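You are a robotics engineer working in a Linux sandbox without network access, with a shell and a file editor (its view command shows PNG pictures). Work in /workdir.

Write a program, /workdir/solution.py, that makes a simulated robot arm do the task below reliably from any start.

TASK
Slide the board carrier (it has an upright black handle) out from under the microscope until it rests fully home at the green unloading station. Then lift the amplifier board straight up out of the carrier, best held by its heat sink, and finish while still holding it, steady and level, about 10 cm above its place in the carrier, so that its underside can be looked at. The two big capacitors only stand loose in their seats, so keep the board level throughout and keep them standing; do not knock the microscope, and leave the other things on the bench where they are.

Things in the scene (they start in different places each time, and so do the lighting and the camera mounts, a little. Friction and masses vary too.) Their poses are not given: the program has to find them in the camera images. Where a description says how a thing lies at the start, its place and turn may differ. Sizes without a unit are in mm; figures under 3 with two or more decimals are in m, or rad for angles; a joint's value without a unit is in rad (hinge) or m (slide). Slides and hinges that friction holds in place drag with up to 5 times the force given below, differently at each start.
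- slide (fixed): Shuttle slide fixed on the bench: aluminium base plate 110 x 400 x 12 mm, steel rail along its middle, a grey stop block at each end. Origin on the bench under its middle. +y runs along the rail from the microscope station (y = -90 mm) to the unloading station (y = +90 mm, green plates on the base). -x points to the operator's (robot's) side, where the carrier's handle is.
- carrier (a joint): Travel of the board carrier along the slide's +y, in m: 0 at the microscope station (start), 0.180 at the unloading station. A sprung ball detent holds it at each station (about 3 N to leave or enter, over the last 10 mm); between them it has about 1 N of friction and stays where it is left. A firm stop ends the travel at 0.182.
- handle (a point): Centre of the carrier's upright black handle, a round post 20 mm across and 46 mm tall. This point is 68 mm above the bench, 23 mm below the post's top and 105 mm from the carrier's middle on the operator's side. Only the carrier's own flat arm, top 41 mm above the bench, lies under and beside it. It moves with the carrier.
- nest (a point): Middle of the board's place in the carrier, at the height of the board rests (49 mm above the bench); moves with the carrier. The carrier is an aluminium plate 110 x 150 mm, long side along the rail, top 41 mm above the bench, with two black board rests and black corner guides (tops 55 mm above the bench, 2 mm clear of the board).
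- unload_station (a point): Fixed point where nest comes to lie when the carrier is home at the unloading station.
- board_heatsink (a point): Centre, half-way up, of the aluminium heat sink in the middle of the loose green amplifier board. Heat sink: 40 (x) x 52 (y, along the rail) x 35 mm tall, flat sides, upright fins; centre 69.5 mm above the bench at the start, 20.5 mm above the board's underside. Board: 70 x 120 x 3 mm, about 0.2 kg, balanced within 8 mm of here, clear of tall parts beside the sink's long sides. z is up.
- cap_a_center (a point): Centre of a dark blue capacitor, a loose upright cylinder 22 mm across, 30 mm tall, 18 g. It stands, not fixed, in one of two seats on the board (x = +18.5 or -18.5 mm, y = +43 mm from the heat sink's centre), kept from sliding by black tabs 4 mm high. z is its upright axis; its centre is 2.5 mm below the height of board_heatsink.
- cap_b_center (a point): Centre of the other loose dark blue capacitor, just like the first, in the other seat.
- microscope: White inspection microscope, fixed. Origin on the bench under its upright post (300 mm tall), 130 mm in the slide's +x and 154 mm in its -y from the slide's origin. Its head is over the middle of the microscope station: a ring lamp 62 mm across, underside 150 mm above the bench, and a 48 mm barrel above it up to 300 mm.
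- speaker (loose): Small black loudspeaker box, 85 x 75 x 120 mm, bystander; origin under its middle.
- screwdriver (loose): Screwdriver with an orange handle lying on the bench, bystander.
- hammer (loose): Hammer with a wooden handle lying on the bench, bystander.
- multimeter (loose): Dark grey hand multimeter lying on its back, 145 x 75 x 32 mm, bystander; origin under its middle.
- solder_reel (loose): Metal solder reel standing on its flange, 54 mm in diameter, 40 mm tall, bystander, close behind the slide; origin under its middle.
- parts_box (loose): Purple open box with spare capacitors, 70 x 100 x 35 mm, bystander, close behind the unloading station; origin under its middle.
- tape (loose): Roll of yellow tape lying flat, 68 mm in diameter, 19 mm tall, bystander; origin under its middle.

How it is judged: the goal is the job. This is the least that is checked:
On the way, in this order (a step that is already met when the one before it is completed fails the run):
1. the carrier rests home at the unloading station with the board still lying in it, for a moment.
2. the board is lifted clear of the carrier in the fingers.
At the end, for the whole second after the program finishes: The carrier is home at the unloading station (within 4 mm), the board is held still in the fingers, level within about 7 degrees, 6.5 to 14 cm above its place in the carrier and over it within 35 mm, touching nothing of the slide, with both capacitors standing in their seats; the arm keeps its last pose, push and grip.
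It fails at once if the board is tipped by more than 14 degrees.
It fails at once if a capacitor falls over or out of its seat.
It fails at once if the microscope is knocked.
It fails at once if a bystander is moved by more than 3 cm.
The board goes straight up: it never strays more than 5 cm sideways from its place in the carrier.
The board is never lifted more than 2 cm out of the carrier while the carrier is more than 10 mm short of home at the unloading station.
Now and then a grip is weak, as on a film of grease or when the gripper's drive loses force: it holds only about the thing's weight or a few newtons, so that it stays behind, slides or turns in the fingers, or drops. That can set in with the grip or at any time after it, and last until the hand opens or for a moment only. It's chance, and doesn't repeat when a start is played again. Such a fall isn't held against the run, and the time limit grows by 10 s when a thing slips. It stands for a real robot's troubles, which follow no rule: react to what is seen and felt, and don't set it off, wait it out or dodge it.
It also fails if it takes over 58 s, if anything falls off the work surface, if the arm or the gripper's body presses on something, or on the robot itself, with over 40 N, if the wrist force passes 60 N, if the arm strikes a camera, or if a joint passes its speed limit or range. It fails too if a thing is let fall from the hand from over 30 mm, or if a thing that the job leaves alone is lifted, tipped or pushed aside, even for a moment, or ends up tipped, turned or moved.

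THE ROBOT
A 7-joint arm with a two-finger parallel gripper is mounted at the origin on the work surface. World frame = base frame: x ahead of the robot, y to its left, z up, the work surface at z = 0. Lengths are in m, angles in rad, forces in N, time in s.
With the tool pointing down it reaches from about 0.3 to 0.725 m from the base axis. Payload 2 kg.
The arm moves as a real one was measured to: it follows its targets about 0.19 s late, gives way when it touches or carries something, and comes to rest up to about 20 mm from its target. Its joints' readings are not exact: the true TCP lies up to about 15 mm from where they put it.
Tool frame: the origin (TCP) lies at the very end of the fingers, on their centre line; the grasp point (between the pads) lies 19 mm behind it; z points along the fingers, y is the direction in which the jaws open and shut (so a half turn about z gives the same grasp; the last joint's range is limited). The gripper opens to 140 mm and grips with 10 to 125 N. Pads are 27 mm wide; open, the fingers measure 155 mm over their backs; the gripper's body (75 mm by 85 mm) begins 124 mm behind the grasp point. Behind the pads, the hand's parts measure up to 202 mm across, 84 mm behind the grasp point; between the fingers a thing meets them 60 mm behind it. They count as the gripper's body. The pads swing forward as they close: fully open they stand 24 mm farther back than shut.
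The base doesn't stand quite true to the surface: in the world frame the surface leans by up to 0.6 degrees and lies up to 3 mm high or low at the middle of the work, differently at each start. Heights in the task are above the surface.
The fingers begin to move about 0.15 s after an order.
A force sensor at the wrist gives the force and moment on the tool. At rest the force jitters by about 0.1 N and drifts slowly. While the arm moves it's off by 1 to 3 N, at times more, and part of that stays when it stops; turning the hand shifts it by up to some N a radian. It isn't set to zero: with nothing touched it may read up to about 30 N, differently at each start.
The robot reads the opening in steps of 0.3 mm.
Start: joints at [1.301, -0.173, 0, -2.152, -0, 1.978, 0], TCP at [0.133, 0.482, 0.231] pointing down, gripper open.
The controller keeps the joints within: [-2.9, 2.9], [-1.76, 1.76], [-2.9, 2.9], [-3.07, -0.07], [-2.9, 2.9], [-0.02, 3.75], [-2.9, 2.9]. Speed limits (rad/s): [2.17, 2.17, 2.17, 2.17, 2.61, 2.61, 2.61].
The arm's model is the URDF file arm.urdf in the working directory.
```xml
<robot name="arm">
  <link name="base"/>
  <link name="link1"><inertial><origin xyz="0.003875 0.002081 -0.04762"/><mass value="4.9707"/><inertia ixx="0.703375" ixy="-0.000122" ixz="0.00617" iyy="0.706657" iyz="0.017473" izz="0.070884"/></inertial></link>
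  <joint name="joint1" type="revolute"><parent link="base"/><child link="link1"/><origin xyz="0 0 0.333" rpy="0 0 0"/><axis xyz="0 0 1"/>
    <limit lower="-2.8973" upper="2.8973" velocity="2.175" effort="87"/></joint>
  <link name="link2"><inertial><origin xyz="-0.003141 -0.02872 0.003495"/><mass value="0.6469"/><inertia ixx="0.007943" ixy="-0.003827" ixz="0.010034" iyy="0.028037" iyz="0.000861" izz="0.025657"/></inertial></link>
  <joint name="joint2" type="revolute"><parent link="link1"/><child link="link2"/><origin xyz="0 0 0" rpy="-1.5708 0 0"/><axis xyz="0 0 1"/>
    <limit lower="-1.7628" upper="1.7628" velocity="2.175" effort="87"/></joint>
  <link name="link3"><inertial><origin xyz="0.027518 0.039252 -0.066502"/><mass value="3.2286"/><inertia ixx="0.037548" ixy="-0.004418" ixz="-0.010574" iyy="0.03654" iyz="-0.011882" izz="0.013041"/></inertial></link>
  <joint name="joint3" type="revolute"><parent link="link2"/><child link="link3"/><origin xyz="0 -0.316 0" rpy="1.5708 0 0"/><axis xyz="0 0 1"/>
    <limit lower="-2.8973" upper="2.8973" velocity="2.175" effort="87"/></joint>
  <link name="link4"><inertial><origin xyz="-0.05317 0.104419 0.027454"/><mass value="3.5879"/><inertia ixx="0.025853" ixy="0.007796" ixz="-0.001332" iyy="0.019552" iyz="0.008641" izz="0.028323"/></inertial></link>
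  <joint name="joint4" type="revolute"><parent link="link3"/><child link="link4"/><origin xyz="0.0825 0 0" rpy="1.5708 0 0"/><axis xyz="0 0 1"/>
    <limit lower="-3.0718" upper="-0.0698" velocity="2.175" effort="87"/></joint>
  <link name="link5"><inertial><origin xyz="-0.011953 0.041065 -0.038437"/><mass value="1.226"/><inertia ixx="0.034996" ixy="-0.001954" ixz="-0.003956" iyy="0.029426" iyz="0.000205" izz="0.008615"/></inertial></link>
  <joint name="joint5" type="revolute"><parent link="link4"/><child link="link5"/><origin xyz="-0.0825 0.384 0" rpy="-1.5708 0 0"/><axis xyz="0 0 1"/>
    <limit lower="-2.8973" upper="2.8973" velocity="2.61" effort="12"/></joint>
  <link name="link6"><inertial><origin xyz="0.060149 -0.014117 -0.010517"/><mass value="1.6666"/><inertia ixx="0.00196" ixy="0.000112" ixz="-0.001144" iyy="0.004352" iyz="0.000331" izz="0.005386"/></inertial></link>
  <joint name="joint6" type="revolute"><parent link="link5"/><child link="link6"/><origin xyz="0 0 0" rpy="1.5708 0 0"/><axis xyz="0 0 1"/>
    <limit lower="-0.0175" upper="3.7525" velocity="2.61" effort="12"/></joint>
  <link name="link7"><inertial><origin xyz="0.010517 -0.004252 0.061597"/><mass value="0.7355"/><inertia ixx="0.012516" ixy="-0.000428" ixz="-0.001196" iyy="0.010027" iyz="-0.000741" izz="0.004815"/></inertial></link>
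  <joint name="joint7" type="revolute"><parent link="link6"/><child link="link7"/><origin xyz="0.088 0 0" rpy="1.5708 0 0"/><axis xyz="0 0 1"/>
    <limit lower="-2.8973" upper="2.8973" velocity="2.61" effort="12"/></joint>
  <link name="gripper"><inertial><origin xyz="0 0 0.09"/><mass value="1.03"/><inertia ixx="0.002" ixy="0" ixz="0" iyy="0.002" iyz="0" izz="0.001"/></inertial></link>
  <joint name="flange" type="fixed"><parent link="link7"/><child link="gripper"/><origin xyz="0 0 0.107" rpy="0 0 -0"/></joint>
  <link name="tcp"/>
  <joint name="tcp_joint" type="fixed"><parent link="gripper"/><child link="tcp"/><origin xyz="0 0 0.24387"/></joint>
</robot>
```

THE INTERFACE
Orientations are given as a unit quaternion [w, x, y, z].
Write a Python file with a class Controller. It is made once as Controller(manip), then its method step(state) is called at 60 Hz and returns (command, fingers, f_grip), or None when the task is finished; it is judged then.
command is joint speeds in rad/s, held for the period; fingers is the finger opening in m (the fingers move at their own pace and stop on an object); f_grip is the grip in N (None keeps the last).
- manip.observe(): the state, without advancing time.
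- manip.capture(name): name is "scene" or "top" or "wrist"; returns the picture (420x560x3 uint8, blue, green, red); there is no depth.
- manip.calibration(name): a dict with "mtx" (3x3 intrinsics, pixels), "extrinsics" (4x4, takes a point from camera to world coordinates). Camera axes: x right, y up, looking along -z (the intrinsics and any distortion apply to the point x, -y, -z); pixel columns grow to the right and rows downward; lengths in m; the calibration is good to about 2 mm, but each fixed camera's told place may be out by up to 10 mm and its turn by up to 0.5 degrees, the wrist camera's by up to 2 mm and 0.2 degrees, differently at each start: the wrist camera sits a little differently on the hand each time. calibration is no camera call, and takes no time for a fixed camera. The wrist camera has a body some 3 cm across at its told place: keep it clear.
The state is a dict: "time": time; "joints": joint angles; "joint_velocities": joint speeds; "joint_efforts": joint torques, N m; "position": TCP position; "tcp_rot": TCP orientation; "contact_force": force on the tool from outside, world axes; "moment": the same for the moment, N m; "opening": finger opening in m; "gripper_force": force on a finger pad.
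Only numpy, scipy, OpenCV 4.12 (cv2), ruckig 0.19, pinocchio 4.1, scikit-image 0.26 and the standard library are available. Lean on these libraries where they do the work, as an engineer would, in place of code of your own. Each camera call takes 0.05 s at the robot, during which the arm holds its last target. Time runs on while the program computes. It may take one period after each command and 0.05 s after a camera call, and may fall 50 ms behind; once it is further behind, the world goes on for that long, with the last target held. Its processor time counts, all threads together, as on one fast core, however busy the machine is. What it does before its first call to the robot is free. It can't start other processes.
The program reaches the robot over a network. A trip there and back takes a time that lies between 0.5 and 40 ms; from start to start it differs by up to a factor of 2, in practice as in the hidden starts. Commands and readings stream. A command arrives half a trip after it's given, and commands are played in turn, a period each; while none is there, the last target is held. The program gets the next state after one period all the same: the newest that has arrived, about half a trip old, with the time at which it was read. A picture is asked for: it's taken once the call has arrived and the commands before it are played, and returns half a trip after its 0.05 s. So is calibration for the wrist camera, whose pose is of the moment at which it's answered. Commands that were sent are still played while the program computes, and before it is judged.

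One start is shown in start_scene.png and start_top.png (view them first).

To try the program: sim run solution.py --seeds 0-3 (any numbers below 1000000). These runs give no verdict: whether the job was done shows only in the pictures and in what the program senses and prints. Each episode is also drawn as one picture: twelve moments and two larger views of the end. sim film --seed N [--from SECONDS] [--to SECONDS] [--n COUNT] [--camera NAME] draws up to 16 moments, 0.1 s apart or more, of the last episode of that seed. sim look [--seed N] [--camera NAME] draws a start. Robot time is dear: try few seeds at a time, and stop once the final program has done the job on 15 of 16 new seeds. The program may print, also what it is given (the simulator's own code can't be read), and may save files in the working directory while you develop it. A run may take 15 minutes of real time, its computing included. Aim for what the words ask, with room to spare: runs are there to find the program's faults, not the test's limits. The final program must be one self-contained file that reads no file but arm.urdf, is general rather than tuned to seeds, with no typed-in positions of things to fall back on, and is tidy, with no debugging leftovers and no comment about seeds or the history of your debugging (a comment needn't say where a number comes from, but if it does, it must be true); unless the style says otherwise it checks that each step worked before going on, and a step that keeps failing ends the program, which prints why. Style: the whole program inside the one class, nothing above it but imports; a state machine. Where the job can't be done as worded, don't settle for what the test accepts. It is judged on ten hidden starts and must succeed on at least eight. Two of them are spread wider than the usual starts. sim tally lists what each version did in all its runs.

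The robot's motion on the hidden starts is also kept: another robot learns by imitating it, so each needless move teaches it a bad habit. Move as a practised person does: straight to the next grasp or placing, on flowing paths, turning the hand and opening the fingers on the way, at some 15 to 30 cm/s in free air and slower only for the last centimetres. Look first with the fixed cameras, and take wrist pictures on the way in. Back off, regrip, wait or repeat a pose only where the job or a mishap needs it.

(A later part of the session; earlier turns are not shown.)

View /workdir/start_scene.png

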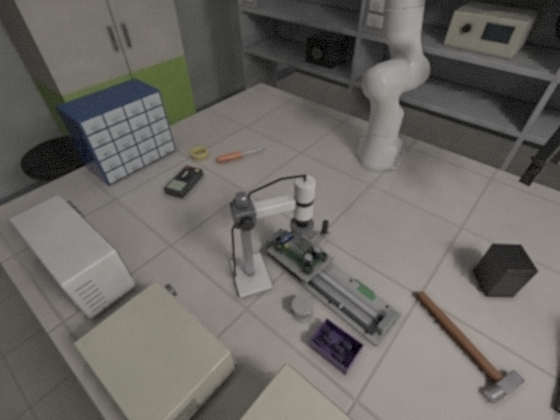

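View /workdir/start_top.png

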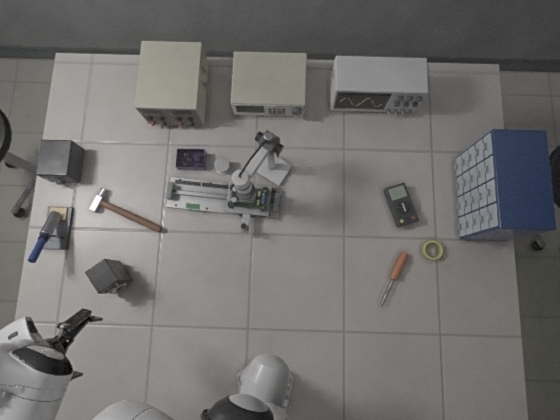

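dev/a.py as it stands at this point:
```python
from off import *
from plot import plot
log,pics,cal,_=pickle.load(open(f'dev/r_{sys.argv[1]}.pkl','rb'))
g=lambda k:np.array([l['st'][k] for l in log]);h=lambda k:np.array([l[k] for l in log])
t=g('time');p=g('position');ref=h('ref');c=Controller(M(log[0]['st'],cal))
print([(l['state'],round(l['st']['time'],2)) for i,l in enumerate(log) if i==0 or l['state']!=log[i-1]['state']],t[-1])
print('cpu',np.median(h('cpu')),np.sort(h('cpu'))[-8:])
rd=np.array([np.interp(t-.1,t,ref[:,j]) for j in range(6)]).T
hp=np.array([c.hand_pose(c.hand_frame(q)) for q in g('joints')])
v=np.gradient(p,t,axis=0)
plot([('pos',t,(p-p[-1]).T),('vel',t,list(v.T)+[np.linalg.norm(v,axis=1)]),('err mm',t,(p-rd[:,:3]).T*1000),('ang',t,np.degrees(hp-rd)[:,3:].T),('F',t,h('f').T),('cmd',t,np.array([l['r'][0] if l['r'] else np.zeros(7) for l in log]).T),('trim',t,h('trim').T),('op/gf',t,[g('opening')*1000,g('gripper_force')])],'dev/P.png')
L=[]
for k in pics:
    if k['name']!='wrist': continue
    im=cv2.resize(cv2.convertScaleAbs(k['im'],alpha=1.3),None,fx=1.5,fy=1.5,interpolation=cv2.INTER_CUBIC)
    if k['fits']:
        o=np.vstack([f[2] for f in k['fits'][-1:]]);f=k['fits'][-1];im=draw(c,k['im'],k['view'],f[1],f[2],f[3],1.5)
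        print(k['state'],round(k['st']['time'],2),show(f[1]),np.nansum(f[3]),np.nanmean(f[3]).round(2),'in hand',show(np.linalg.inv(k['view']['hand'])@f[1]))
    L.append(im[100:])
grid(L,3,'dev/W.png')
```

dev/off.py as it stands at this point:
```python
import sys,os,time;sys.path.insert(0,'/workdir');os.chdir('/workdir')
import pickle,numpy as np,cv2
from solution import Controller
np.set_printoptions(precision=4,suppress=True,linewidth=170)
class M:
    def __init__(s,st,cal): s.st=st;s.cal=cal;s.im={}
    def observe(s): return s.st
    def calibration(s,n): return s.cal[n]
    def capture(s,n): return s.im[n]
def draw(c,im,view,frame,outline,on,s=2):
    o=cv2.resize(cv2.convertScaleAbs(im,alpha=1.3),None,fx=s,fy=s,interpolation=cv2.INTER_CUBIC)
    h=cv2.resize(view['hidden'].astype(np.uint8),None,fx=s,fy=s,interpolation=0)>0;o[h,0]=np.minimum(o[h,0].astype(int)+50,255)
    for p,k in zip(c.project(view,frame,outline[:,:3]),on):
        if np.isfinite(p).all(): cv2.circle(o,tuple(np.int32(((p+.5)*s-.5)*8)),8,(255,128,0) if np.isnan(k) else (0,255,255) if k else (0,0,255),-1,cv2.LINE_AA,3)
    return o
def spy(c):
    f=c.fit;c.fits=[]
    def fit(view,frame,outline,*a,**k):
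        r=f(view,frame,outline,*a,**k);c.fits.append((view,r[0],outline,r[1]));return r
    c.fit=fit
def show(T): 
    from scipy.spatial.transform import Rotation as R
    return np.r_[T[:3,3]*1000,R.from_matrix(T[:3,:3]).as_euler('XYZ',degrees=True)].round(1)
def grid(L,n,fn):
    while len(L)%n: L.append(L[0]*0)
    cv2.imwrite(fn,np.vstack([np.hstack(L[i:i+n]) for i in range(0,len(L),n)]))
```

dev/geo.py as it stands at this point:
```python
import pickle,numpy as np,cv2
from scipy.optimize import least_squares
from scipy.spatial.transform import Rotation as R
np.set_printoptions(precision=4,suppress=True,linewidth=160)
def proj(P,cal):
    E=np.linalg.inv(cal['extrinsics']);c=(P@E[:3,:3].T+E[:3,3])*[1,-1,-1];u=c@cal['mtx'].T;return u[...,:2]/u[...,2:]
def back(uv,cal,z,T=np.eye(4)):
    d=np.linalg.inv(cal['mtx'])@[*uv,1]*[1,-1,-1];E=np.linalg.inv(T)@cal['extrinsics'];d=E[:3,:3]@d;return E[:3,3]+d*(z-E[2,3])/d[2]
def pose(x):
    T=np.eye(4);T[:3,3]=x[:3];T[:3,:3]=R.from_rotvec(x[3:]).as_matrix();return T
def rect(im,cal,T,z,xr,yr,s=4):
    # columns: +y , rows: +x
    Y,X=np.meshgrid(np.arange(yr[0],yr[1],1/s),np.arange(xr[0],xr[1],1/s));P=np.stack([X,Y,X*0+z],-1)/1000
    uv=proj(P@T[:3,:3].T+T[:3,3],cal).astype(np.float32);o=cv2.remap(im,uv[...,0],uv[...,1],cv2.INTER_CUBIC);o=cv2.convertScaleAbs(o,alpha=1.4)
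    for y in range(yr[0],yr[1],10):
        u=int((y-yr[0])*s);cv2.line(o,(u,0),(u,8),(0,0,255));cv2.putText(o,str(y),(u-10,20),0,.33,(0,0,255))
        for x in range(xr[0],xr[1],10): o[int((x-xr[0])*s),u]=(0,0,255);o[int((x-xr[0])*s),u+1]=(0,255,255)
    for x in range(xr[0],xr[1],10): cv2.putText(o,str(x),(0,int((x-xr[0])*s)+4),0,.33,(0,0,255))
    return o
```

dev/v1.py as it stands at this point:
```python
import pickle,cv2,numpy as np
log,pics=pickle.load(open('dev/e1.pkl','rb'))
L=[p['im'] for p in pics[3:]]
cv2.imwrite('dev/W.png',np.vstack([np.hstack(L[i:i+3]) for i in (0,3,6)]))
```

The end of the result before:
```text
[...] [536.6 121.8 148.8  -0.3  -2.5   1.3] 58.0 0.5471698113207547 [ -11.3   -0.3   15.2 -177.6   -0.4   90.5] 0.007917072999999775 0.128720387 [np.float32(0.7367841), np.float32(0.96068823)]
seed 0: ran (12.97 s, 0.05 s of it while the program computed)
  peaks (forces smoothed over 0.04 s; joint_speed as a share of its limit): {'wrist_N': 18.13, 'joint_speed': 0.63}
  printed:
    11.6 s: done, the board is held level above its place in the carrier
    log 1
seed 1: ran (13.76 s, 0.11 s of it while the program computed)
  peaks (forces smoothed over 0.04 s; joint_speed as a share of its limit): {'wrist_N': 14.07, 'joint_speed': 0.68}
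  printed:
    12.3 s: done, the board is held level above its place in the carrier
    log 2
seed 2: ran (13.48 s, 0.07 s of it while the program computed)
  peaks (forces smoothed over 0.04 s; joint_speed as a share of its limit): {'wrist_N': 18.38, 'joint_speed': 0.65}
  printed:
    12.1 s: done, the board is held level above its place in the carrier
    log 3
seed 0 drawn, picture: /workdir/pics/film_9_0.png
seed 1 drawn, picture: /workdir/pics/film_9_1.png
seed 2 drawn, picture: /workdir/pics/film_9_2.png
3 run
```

```bash
cd /workdir; for k in 1 3 2; do python dev/a.py $k; done
```

View /workdir/dev/W.png

View /workdir/dev/P.png

View /workdir/pics/film_9_1.png

```text
[('locate', 0.01), ('approach_handle', 0.13), ('aim_at_handle', 2.2), ('descend_to_handle', 3.03), ('grip_handle', 3.98), ('slide_carrier', 4.35), ('seat_carrier', 5.67), ('release_handle', 6.55), ('cross_to_board', 6.77), ('aim_at_board', 7.23), ('descend_to_sink', 8.37), ('grip_sink', 9.3), ('ease_board_out', 9.68), ('lift_board', 10.22), ('hold_board', 10.78)] 11.6
cpu 0.0 [0.0496 0.0512 0.0542 0.0577 0.0685 0.0813 0.0897 0.2278]
approach_handle 2.12 [566.3 -30.3   9.3   0.5  -0.2 -18. ] 42.0 0.88 in hand [ 233.4  109.6  174.8 -179.5   -0.1  -17.6]
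aim_at_handle 2.95 [563.2 -31.9   3.1   0.4  -0.9 -18.8] 76.0 0.81 in hand [ 116.9  -87.1  135.4 -179.3   -0.8   -1.1]
aim_at_board 8.28 [588.8  61.8  54.2  -1.4  -1.3 -18.3] 128.0 0.86 in hand [   5.4  -13.3   75.6 -179.4   -1.7   74.4]
grip_sink 9.6 [588.5  63.6  54.9  -1.3  -1.  -18.2] 87.0 0.87 in hand [ -0.3   0.6   9.4 179.7  -0.1  90.2]
ease_board_out 10.14 [588.4  63.5  62.2  -1.3  -0.9 -18.2] 87.0 0.88 in hand [ -0.3   0.7   9.4 179.5  -0.2  90.2]
lift_board 10.71 [588.8  62.9  94.2  -1.2  -0.8 -18.3] 84.0 0.85 in hand [ -0.3   0.9   9.5 179.3  -0.1  90.2]
hold_board 11.6 [588.7  61.6 155.1  -1.4  -1.1 -18.3] 85.0 0.86 in hand [ -0.2   0.9   9.8 179.3  -0.2  90.3]
[('locate', 0.01), ('approach_handle', 0.16), ('aim_at_handle', 2.59), ('descend_to_handle', 3.46), ('grip_handle', 4.41), ('slide_carrier', 4.78), ('seat_carrier', 6.09), ('release_handle', 7.04), ('cross_to_board', 7.26), ('aim_at_board', 7.72), ('descend_to_sink', 8.86), ('grip_sink', 9.81), ('ease_board_out', 10.19), ('lift_board', 10.74), ('hold_board', 11.31)] 12.1083
cpu 0.0 [0.0467 0.0482 0.0517 0.0535 0.054  0.0648 0.0703 0.3211]
approach_handle 2.51 [ 535.5 -155.3    1.9    0.4   -0.4  -15.7] 69.0 0.75 in hand [ 231.4   67.5  181.8 -179.5   -0.3   -2.2]
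aim_at_handle 3.38 [ 532.  -154.3   -3.6    0.3   -1.1  -16. ] 83.0 0.87 in hand [ 115.6  -87.2  137.2 -179.3   -1.1   -0.8]
aim_at_board 8.78 [554.  -59.7  48.9  -1.9  -1.4 -16.2] 128.0 0.88 in hand [   6.8  -13.4   73.9 -179.6   -2.3   73.8]
grip_sink 10.11 [553.5 -57.4  49.6  -1.5  -1.  -15.8] 89.0 0.89 in hand [  0.3   0.9   9.3 179.5   0.1  90.4]
ease_board_out 10.66 [553.4 -57.7  56.8  -1.5  -1.1 -15.9] 86.0 0.87 in hand [  0.4   0.8   9.3 179.6   0.2  90.3]
lift_board 11.22 [554.  -58.8  89.1  -1.6  -1.1 -16. ] 85.0 0.85 in hand [  0.4   0.8   9.4 179.5   0.3  90.3]
hold_board 12.11 [554.  -60.8 149.7  -2.3  -1.2 -16.3] 87.0 0.87 in hand [  0.6   0.9  10.2 179.5  -0.2  90.3]
[('locate', 0.02), ('approach_handle', 0.16), ('aim_at_handle', 2.41), ('descend_to_handle', 3.47), ('grip_handle', 4.45), ('slide_carrier', 4.83), ('seat_carrier', 6.15), ('release_handle', 7.17), ('cross_to_board', 7.4), ('aim_at_board', 7.87), ('descend_to_sink', 9.02), ('grip_sink', 9.93), ('ease_board_out', 10.34), ('lift_board', 10.93), ('hold_board', 11.48)] 12.3167
cpu 0.0 [0.0556 0.0671 0.0757 0.088  0.0978 0.105  0.1352 0.2782]
approach_handle 2.31 [617.6  23.4   3.6   0.4  -0.1  14.9] 70.0 0.95 in hand [ 196.6   98.9  180.7 -179.7   -0.2   -0.9]
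aim_at_handle 3.38 [616.7  21.6  -5.1   0.6  -0.7  14. ] 81.0 0.87 in hand [ 117.3  -81.8  133.1 -179.6   -1.    -1.5]
aim_at_board 8.92 [586.5 115.8  49.8  -0.7  -0.   14.6] 105.0 0.7 in hand [  5.5 -12.1  71.4 178.8  -0.8  74. ]
grip_sink 10.25 [585.1 118.   47.    0.3  -0.5  14.2] 48.0 0.48 in hand [  -1.2    1.8   11.9 -179.2    2.    89.7]
ease_board_out 10.82 [584.2 117.6  55.1   0.3  -0.1  14.2] 46.0 0.46 in hand [  -1.3    1.9   11.7 -179.5    2.    89.8]
lift_board 11.39 [585.1 116.5  82.7  -0.1  -0.1  14. ] 48.0 0.48 in hand [  -0.9    1.9   12.4 -179.3    1.8   89.7]
hold_board 12.32 [586.8 113.3 144.2   0.5  -0.1  14.2] 51.0 0.5 in hand [  -0.9    1.7   14.5 -178.7    2.5   89.6]
```

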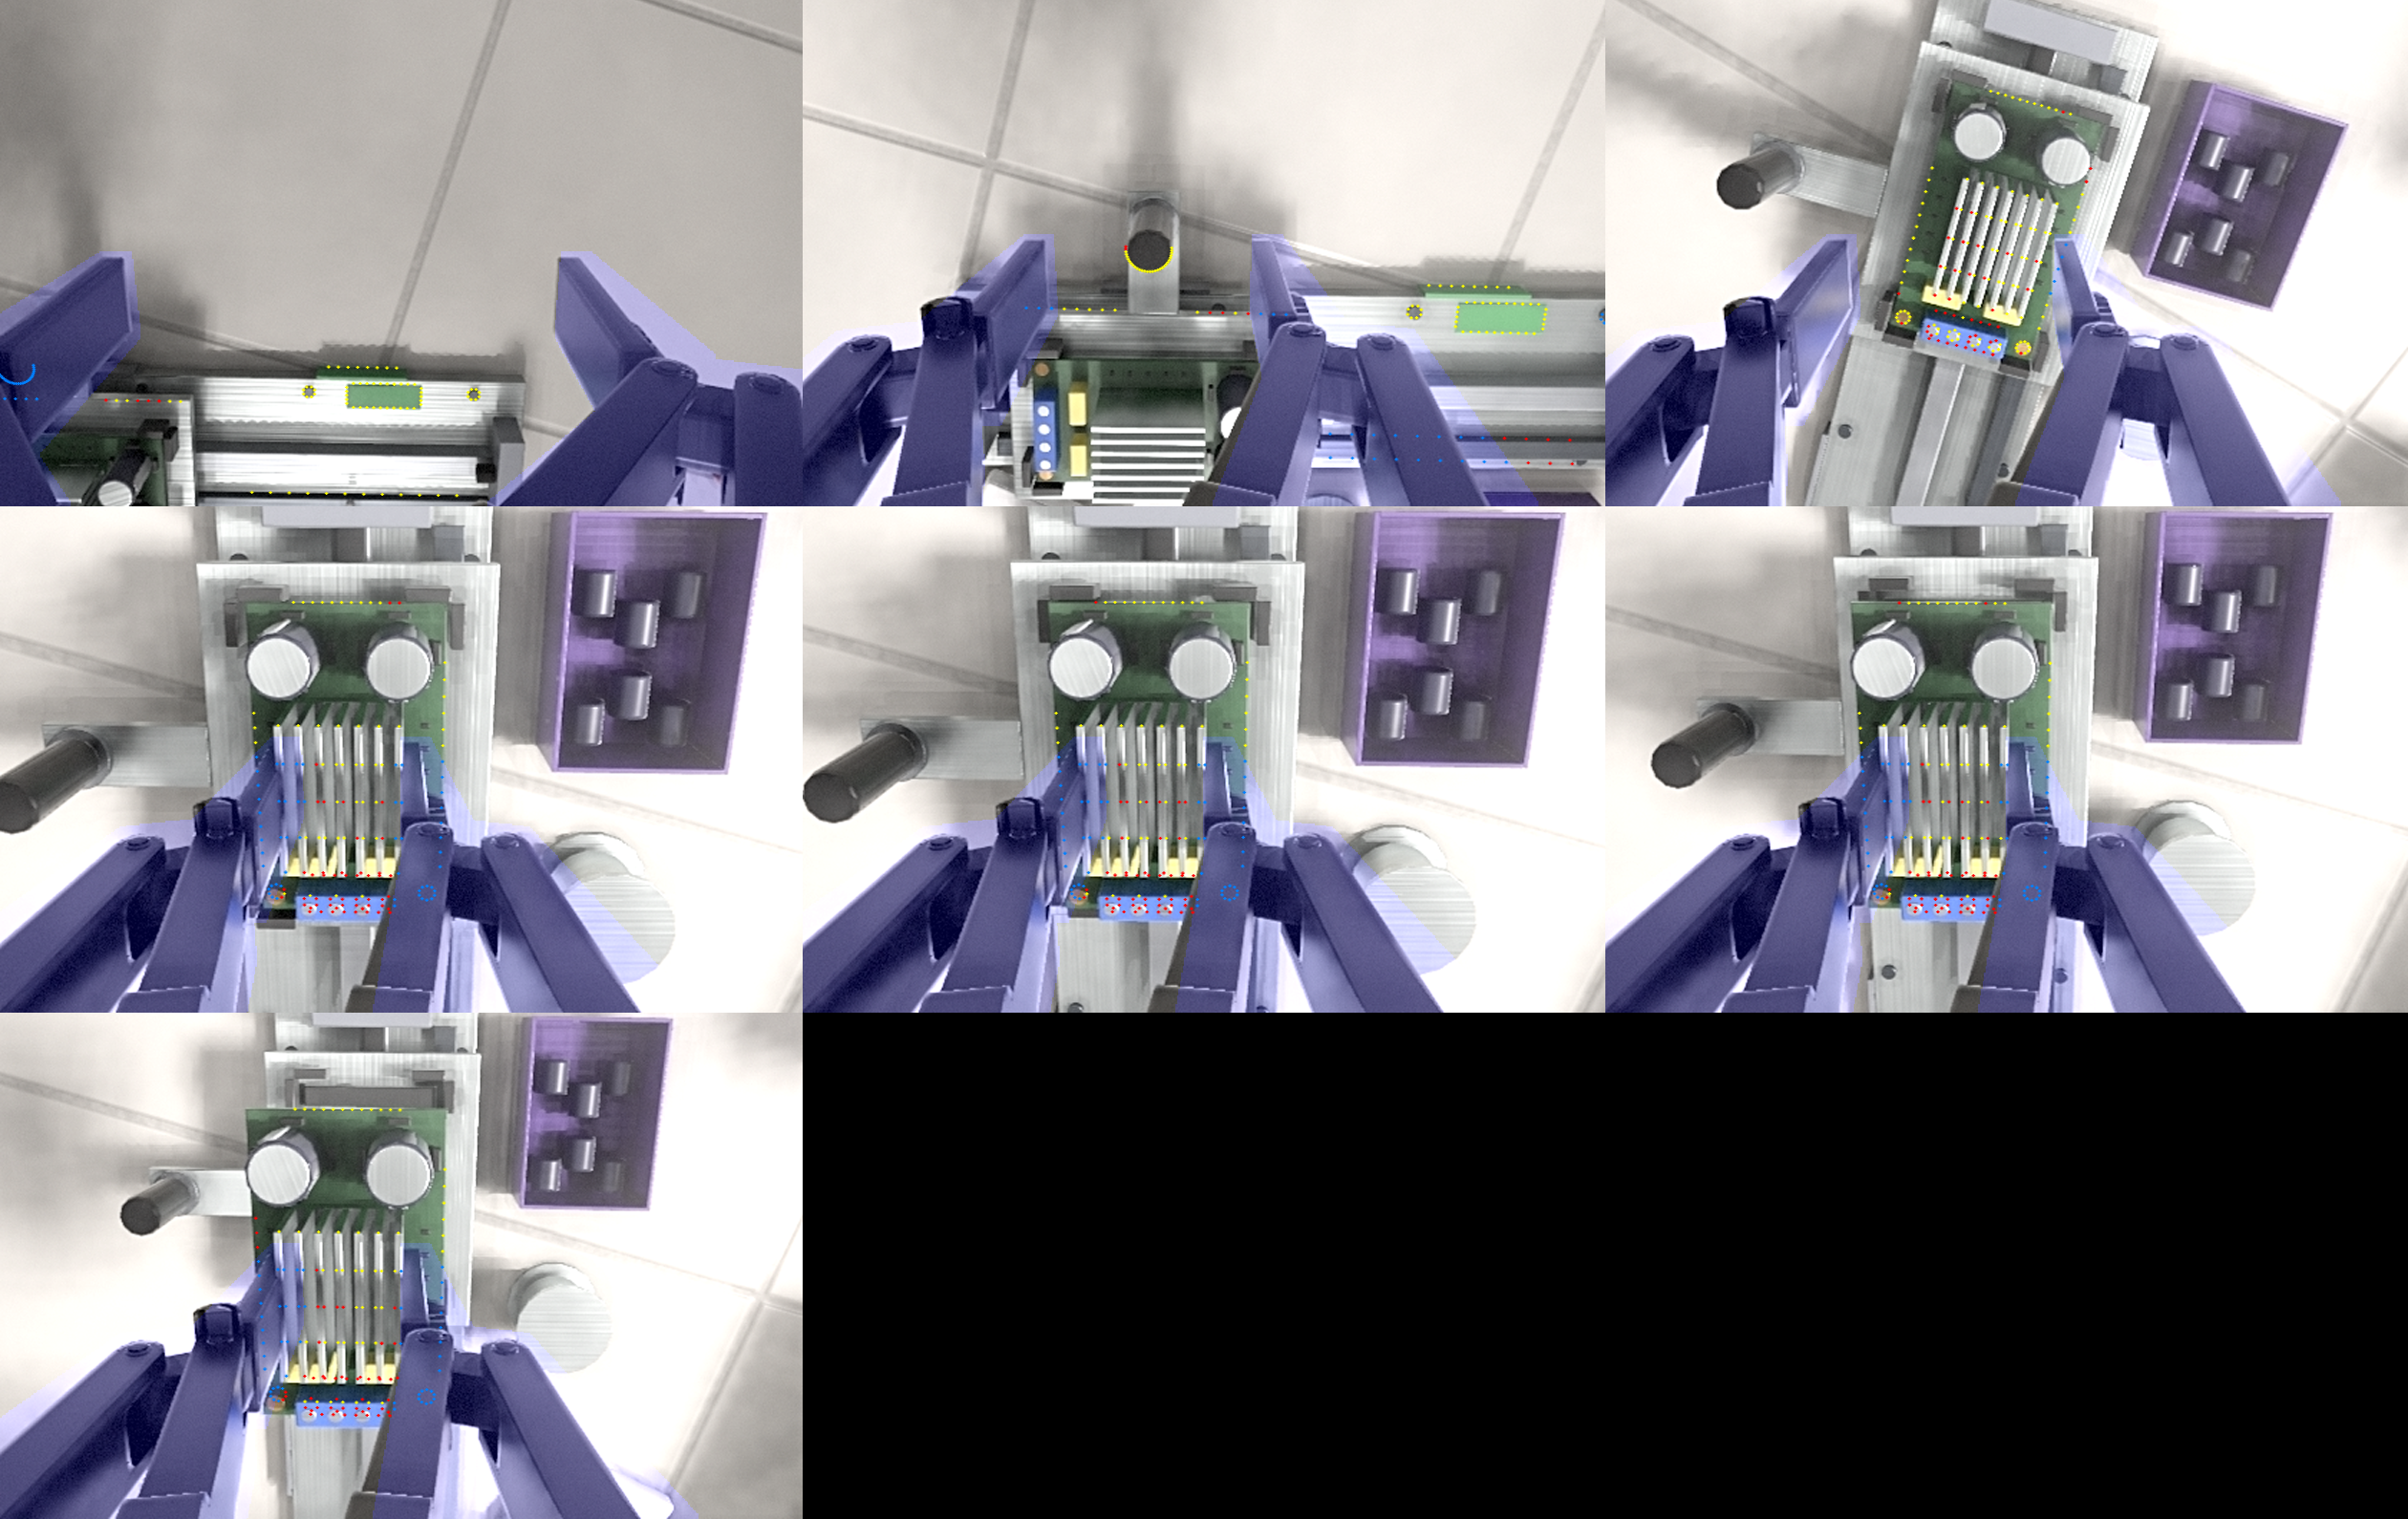

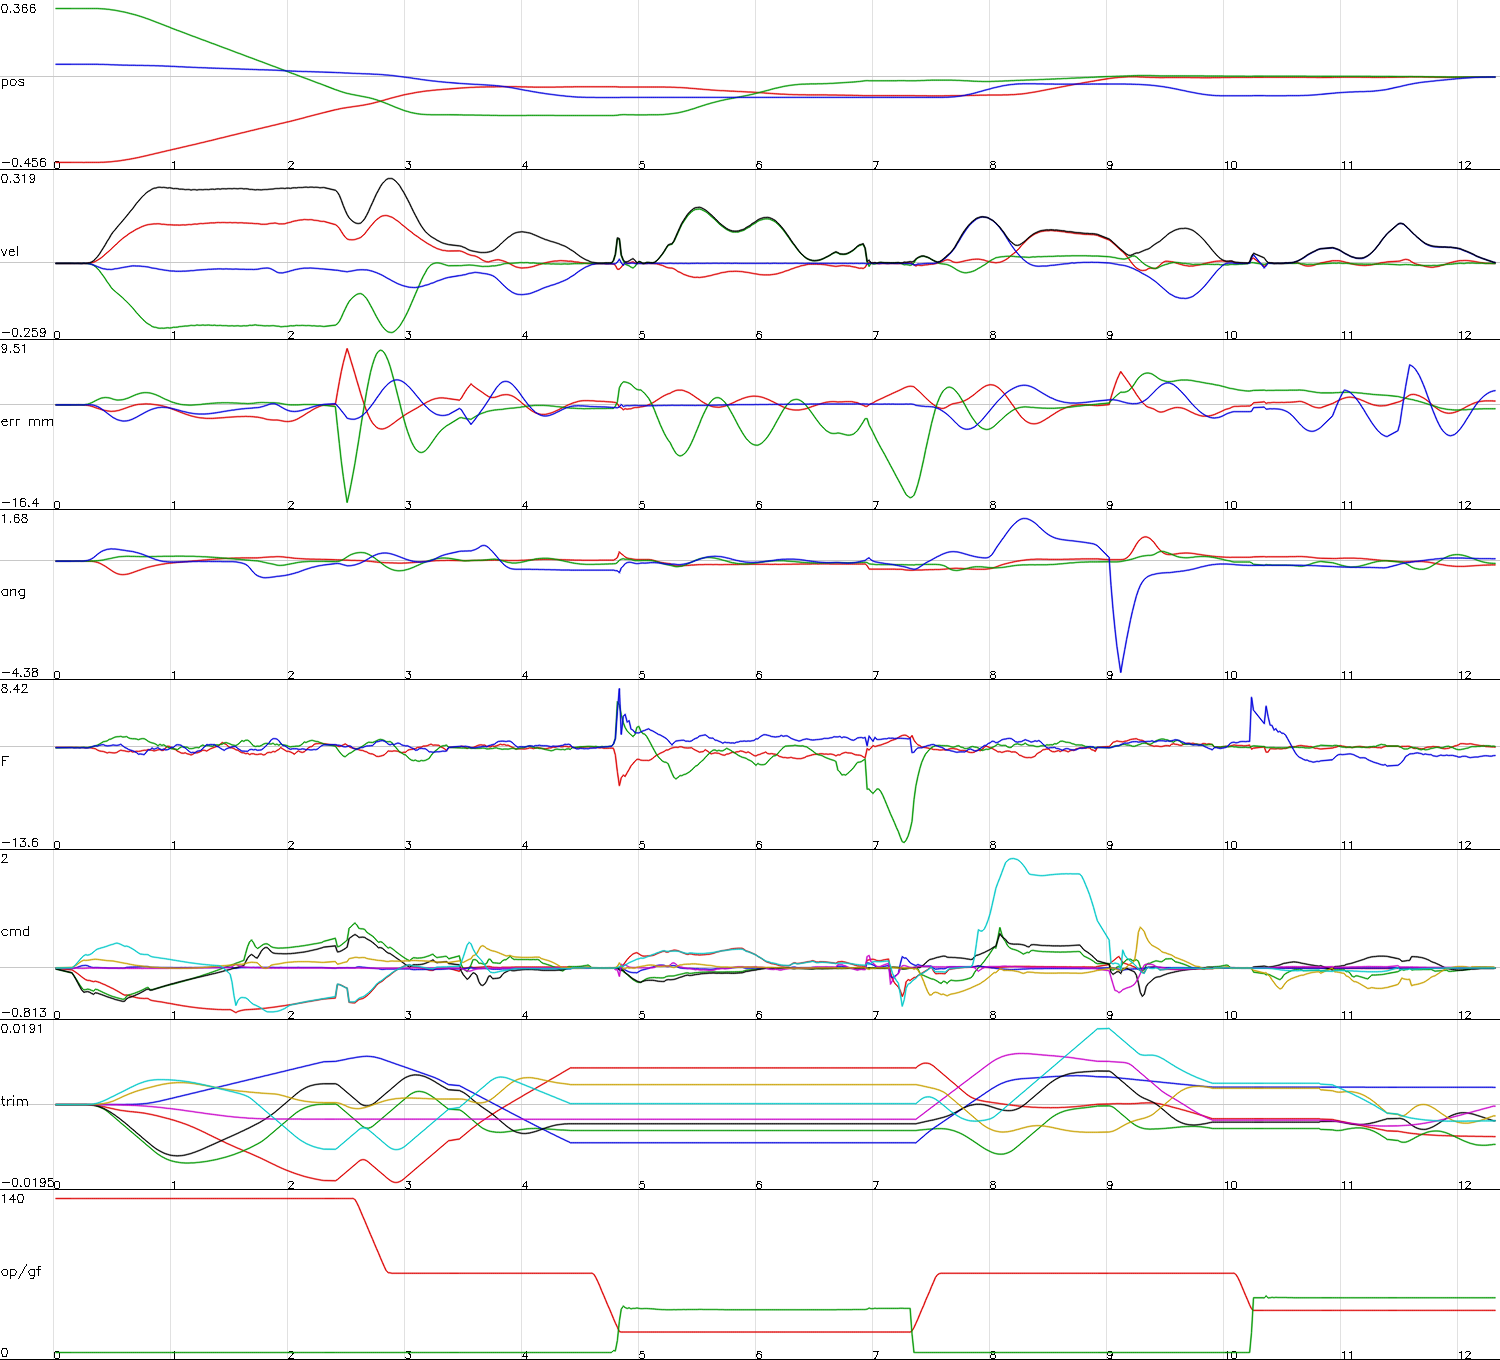

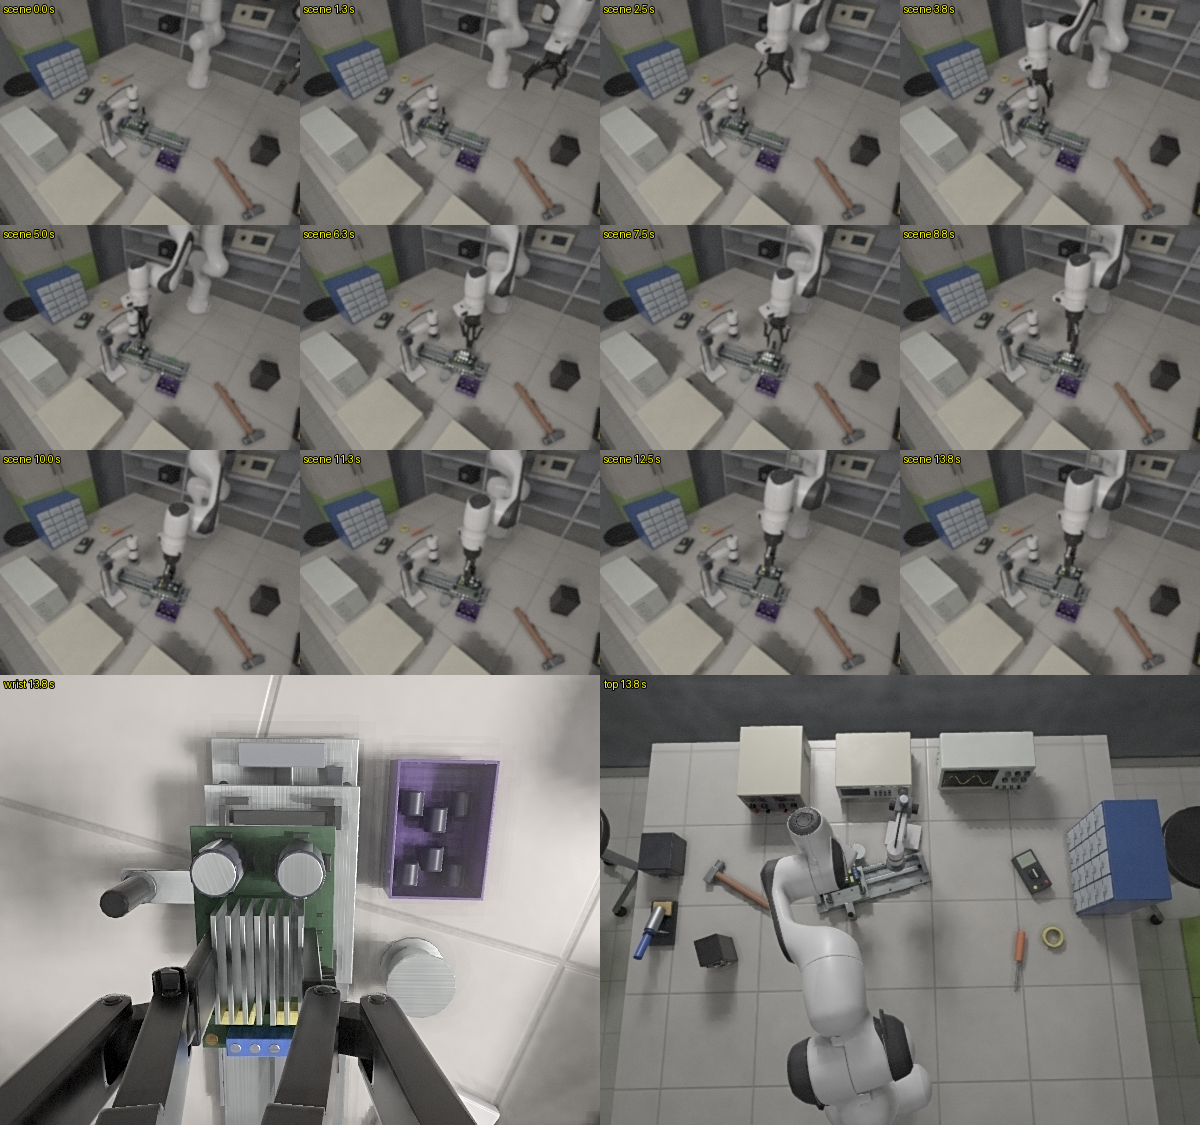

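```bash
cd /workdir; cat > dev/ba.py <<'E'
from off import *
import pinocchio as pin, glob
from scipy.optimize import least_squares
from scipy.sparse import lil_matrix
B,D,G,U=range(4)
def edge(start, end, inside, channel, count):
    points = np.linspace(start, end, count + 2)[1:-1] / 1000
    return np.c_[points, np.tile([*inside, 0, channel], (count, 1))]
def disc(x, y, z, radius, channel, count, arc=(0, 360)):
    angle = np.radians(np.linspace(*arc, 2 * count + 1)[1::2]);out = np.c_[np.cos(angle), np.sin(angle), 0 * angle]
    return np.c_[([x, y, z] + radius * out) / 1000, -out, np.full(count, channel)]
def rect(x0,x1,y0,y1,z,ch,a,b): return np.vstack([edge((x0,y0,z),(x0,y1,z),(1,0),ch,b),edge((x1,y0,z),(x1,y1,z),(-1,0),ch,b),edge((x0,y0,z),(x1,y0,z),(0,1),ch,a),edge((x0,y1,z),(x1,y1,z),(0,-1),ch,a)])
K=(.05,.05,.05,.3);F=(3,3,3,1)
SP=dict(plate=(rect(-53,-35,80,130,12.5,G,6,12),(3,3,.3,1)),side=(edge((-58,60,0),(-58,120,0),(1,0),G,8),(3,.1,.1,.1)),s1=(disc(-47,55,14,4,D,10),(3,3,1,1)),s2=(disc(-47,165,14,4,D,10),(3,3,1,1)),
 st1=(edge((33.5,0,12),(33.5,170,12),(1,0),D,12),(3,.1,.1,.1)),st2=(edge((45.5,0,18),(45.5,170,18),(-1,0),D,12),(3,.1,3,.1)),h=(disc(-105,-90,91,10,D,24,(-100,100)),(.05,.3,.05,1)),
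 cf=(np.vstack([edge((-55,-165,41),(-55,-105,41),(1,0),B,8),edge((-55,-75,41),(-55,-15,41),(1,0),B,8)]),K))
BP=dict(pl=(edge((-35,-50,3),(-35,25,3),(1,0),G,12),K),pr=(edge((35,-50,3),(35,45,3),(-1,0),G,14),K),pe=(edge((-22,60,3),(22,60,3),(0,-1),G,12),K),
 fins=(np.vstack([edge((x-s,-26,38),(x-s,26,38),(s,0),B,4) for x in np.linspace(-19,19,7) for s in(-1,1)]),K),fe1=(edge((-25.33,26,38),(25.33,26,38),(0,-1),B,7),(.01,.05,.05,1)),fe2=(edge((-25.33,-26,38),(25.33,-26,38),(0,1),B,7),(.01,.05,.05,1)),
 pads=(np.vstack([disc(x,-55,4,3.2,B,10) for x in(-30,30)]),(.05,3,.5,1)),scr=(np.vstack([disc(x,-53,14,2.7,B,8) for x in(-15,-5,5,15)]),(.05,3,3,1)),
 t1=(edge((-20,-58,13),(20,-58,13),(0,1),U,8),(.01,3,.5,.01)),t2=(edge((-20,-48,3),(20,-48,3),(0,-1),U,8),(.01,3,.05,.01)),caps=(np.vstack([disc(x,43,33,10.3,B,12) for x in(-18.5,18.5)]),(.1,1,.05,1)))
P={**SP,**BP};names=list(P);obs=[]
for f in sorted(glob.glob('dev/r_*.pkl')):
    log,pics,cal,_=pickle.load(open(f,'rb'));m=M(log[0]['st'],cal);c=Controller(m)
    for k in pics:
        if not k['fits'] or k['name']!='wrist' or k['state'] in('ease_board_out','lift_board'): continue
        c.obs=k['st'];m.st=k['o'];m.im={'wrist':k['im']};v=c.wrist_view()
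        best=max(k['fits'],key=lambda f:np.nanmean(f[3]))
        obs.append([v,best[1],list(SP if 'handle' in k['state'] else BP),f[4:8]+k['state']])
log,pics=pickle.load(open('dev/e1.pkl','rb'))
import geo
for i in (3,5):
    k=pics[i];c.obs=k['st'];m.st=k['o'];m.im={'wrist':k['im']};obs.append([c.wrist_view(),geo.pose(np.array([.5416,.023,0,.005,-.025,.012])),list(SP),'e1']);obs[-1][1]=c.fit(obs[-1][0],obs[-1][1],c.slide_outline(),[.02]*6)[0]
Km=cal['wrist']['mtx'];n=len(obs);np_=len(names)
def model(x,i):
    v,T,ps,_=obs[i];T=T@pin.exp6(x[2+4*np_+6*i:][:6]/1000).homogeneous;O=[]
    for p in ps:
        d=x[2+4*names.index(p):][:4]/1000;o=P[p][0].copy();o[:,:3]+=d[:3]-d[3]*o[:,3:6];O.append(o)
    O=np.vstack(O);px,nr=c.project_outline(v,T,O);r=(px-Km[:2,2])/Km[0,0]
    return Km[:2,2]+Km[0,0]*r*(1+x[1]/100+x[0]/100*(r**2).sum(1,keepdims=True)),nr,O,T
x=np.zeros(2+4*np_+6*n);sig=np.r_[float(sys.argv[1]),float(sys.argv[2]),np.concatenate([P[p][1] for p in names]),np.full(6*n,50.)]
for reach in (4,3,2,2):
    Ms=[]
    for i in range(n):
        px,nr,O,T=model(x,i);off=np.arange(-reach-1,reach+1.01,.25);pr,seen=c.sample(obs[i][0],px[:,None]+off[:,None]*nr[:,None],O[:,6])
        pr=np.where(O[:,6:]==0,np.exp(pr)/100,np.where(O[:,6:]==1,-np.exp(-pr)/100,pr)) if len(sys.argv)>3 else pr
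        sl=pr[:,8:]-pr[:,:-8];b=sl.argmax(1);w=seen.all(1)*(sl.max(1)>.1)*(b>0)*(b<sl.shape[1]-1);Ms.append((px+off[4:-4][b][:,None]*nr,nr,w))
    res=lambda x:np.concatenate([((model(x,i)[0]-Ms[i][0])*Ms[i][1]).sum(1)*Ms[i][2]/.4 for i in range(n)]+[x/sig])
    S=lil_matrix((len(res(x)),len(x)));a=0
    for i in range(n):
        b=a+len(Ms[i][2]);S[a:b,:2+4*np_]=1;S[a:b,2+4*np_+6*i:2+4*np_+6*i+6]=1;a=b
    for j in range(len(x)): S[a+j,j]=1
    for it in range(3):
        from scipy.optimize._numdiff import approx_derivative
        r=res(x);J=approx_derivative(res,x,method='2-point',abs_step=1e-3,sparsity=S).toarray();w=1/(1+(r/2)**2);w[a:]=1
        x=x-np.linalg.solve(J.T@(w[:,None]*J),J.T@(w*r))
    print('cost',np.log1p((res(x)[:a]/2)**2).mean(),'k1%,f%',x[:2])
for j,p in enumerate(names): print(p,x[2+4*j:6+4*j].round(2))
for i in range(n): print(obs[i][3],show(model(x,i)[3]))
E
python dev/ba.py .001 .001 | head -23; python dev/ba.py 10 3
```

```text
cost 0.22656839313575886 k1%,f% [0. 0.]
cost 0.1982070445825471 k1%,f% [-0.  0.]
cost 0.17433102976622195 k1%,f% [-0.  0.]
cost 0.166162383621349 k1%,f% [0. 0.]
plate [ 3.46 -0.2   0.16 -0.09]
side [ 3.05  0.   -0.01 -0.  ]
s1 [ 3.06 -0.51 -0.22 -0.02]
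s2 [ 3.49  0.26 -1.36  0.08]
st1 [ 2.34 -0.    0.01 -0.  ]
st2 [1.77 0.   0.85 0.  ]
h [ 0.01  0.    0.01 -0.66]
cf [-0.02  0.   -0.01  0.6 ]
pl [ 0.   -0.    0.   -0.12]
pr [-0.01 -0.    0.01 -0.26]
pe [ 0.    0.   -0.    0.05]
fins [-0.05 -0.    0.01  0.26]
fe1 [-0.   -0.    0.   -0.16]
fe2 [ 0.   -0.    0.    0.36]
pads [-0.08  0.73 -0.51  0.33]
scr [ 0.06  0.99  1.83 -0.01]
t1 [-0.   -0.89 -0.78  0.  ]
t2 [-0.    1.24  0.01  0.  ]
caps [ 0.28 -0.19 -0.02 -0.56]
cost 0.22598771726165587 k1%,f% [0.8198 2.6587]
cost 0.19715426316001158 k1%,f% [0.0354 1.4911]
cost 0.17486555211493257 k1%,f% [0.2246 1.498 ]
cost 0.17078748260101878 k1%,f% [0.1626 1.3173]
plate [ 3.45 -0.08  0.17 -0.12]
side [ 3.1   0.   -0.01 -0.  ]
s1 [ 3.02 -0.34 -0.15 -0.05]
s2 [ 3.34  0.18 -1.    0.05]
st1 [ 2.26 -0.    0.01 -0.  ]
st2 [1.42 0.   1.24 0.  ]
h [ 0.01  0.    0.01 -0.68]
cf [-0.02 -0.   -0.01  0.64]
pl [ 0.   -0.   -0.   -0.14]
pr [-0.01 -0.    0.01 -0.29]
pe [ 0.    0.   -0.    0.02]
fins [-0.05 -0.    0.01  0.26]
fe1 [-0.   -0.    0.   -0.02]
fe2 [ 0.   -0.    0.    0.33]
pads [-0.08  0.63 -0.59  0.35]
scr [ 0.06  0.94  1.78 -0.01]
t1 [-0.   -0.99 -0.88  0.  ]
t2 [-0.    1.18  0.01  0.  ]
caps [ 0.27 -0.07 -0.01 -0.56]
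r_0.approach_handle [543.1  25.7  -1.5   0.8  -0.9   1.8]
r_0.aim_at_handle [543.3  24.3 -11.5   0.6  -1.4   2.1]
r_1.approach_handle [557.7 -29.4  12.9  -1.5   1.5 -19.3]
r_1.aim_at_handle [564.7 -30.4  -2.9   0.1  -1.1 -17.4]
r_1.aim_at_board [588.7  61.   50.8  -1.4  -1.  -18.4]
r_1.grip_sink [588.4  62.7  51.5  -1.3  -1.2 -18.3]
r_1.hold_board [588.9  60.8 151.9  -1.6  -1.5 -18.4]
r_2.approach_handle [614.6  21.6   0.4  -1.1  -1.3  13.5]
r_2.aim_at_handle [615.7  22.2 -10.5   0.   -0.1  14.7]
r_2.aim_at_board [586.8 114.9  47.6  -1.4  -0.6  14.8]
r_2.grip_sink [585.5 117.4  48.5  -1.3  -1.   14.8]
r_2.hold_board [587.2 112.8 147.6  -1.8  -0.4  14.8]
r_3.approach_handle [ 532.6 -154.9   -3.1   -0.5    1.6  -16.3]
r_3.aim_at_handle [ 531.  -153.6   -7.7   -0.1   -0.2  -15.3]
r_3.aim_at_board [554.  -60.7  45.3  -1.7  -1.1 -16.2]
r_3.grip_sink [553.7 -58.3  46.2  -1.7  -1.4 -15.9]
r_3.hold_board [554.1 -61.5 146.9  -2.1  -1.5 -16.4]
e1 [540.7  23.7  -2.5  -1.   -1.    1. ]
e1 [541.1  23.6  -8.7   0.3  -0.8   1.9]
```

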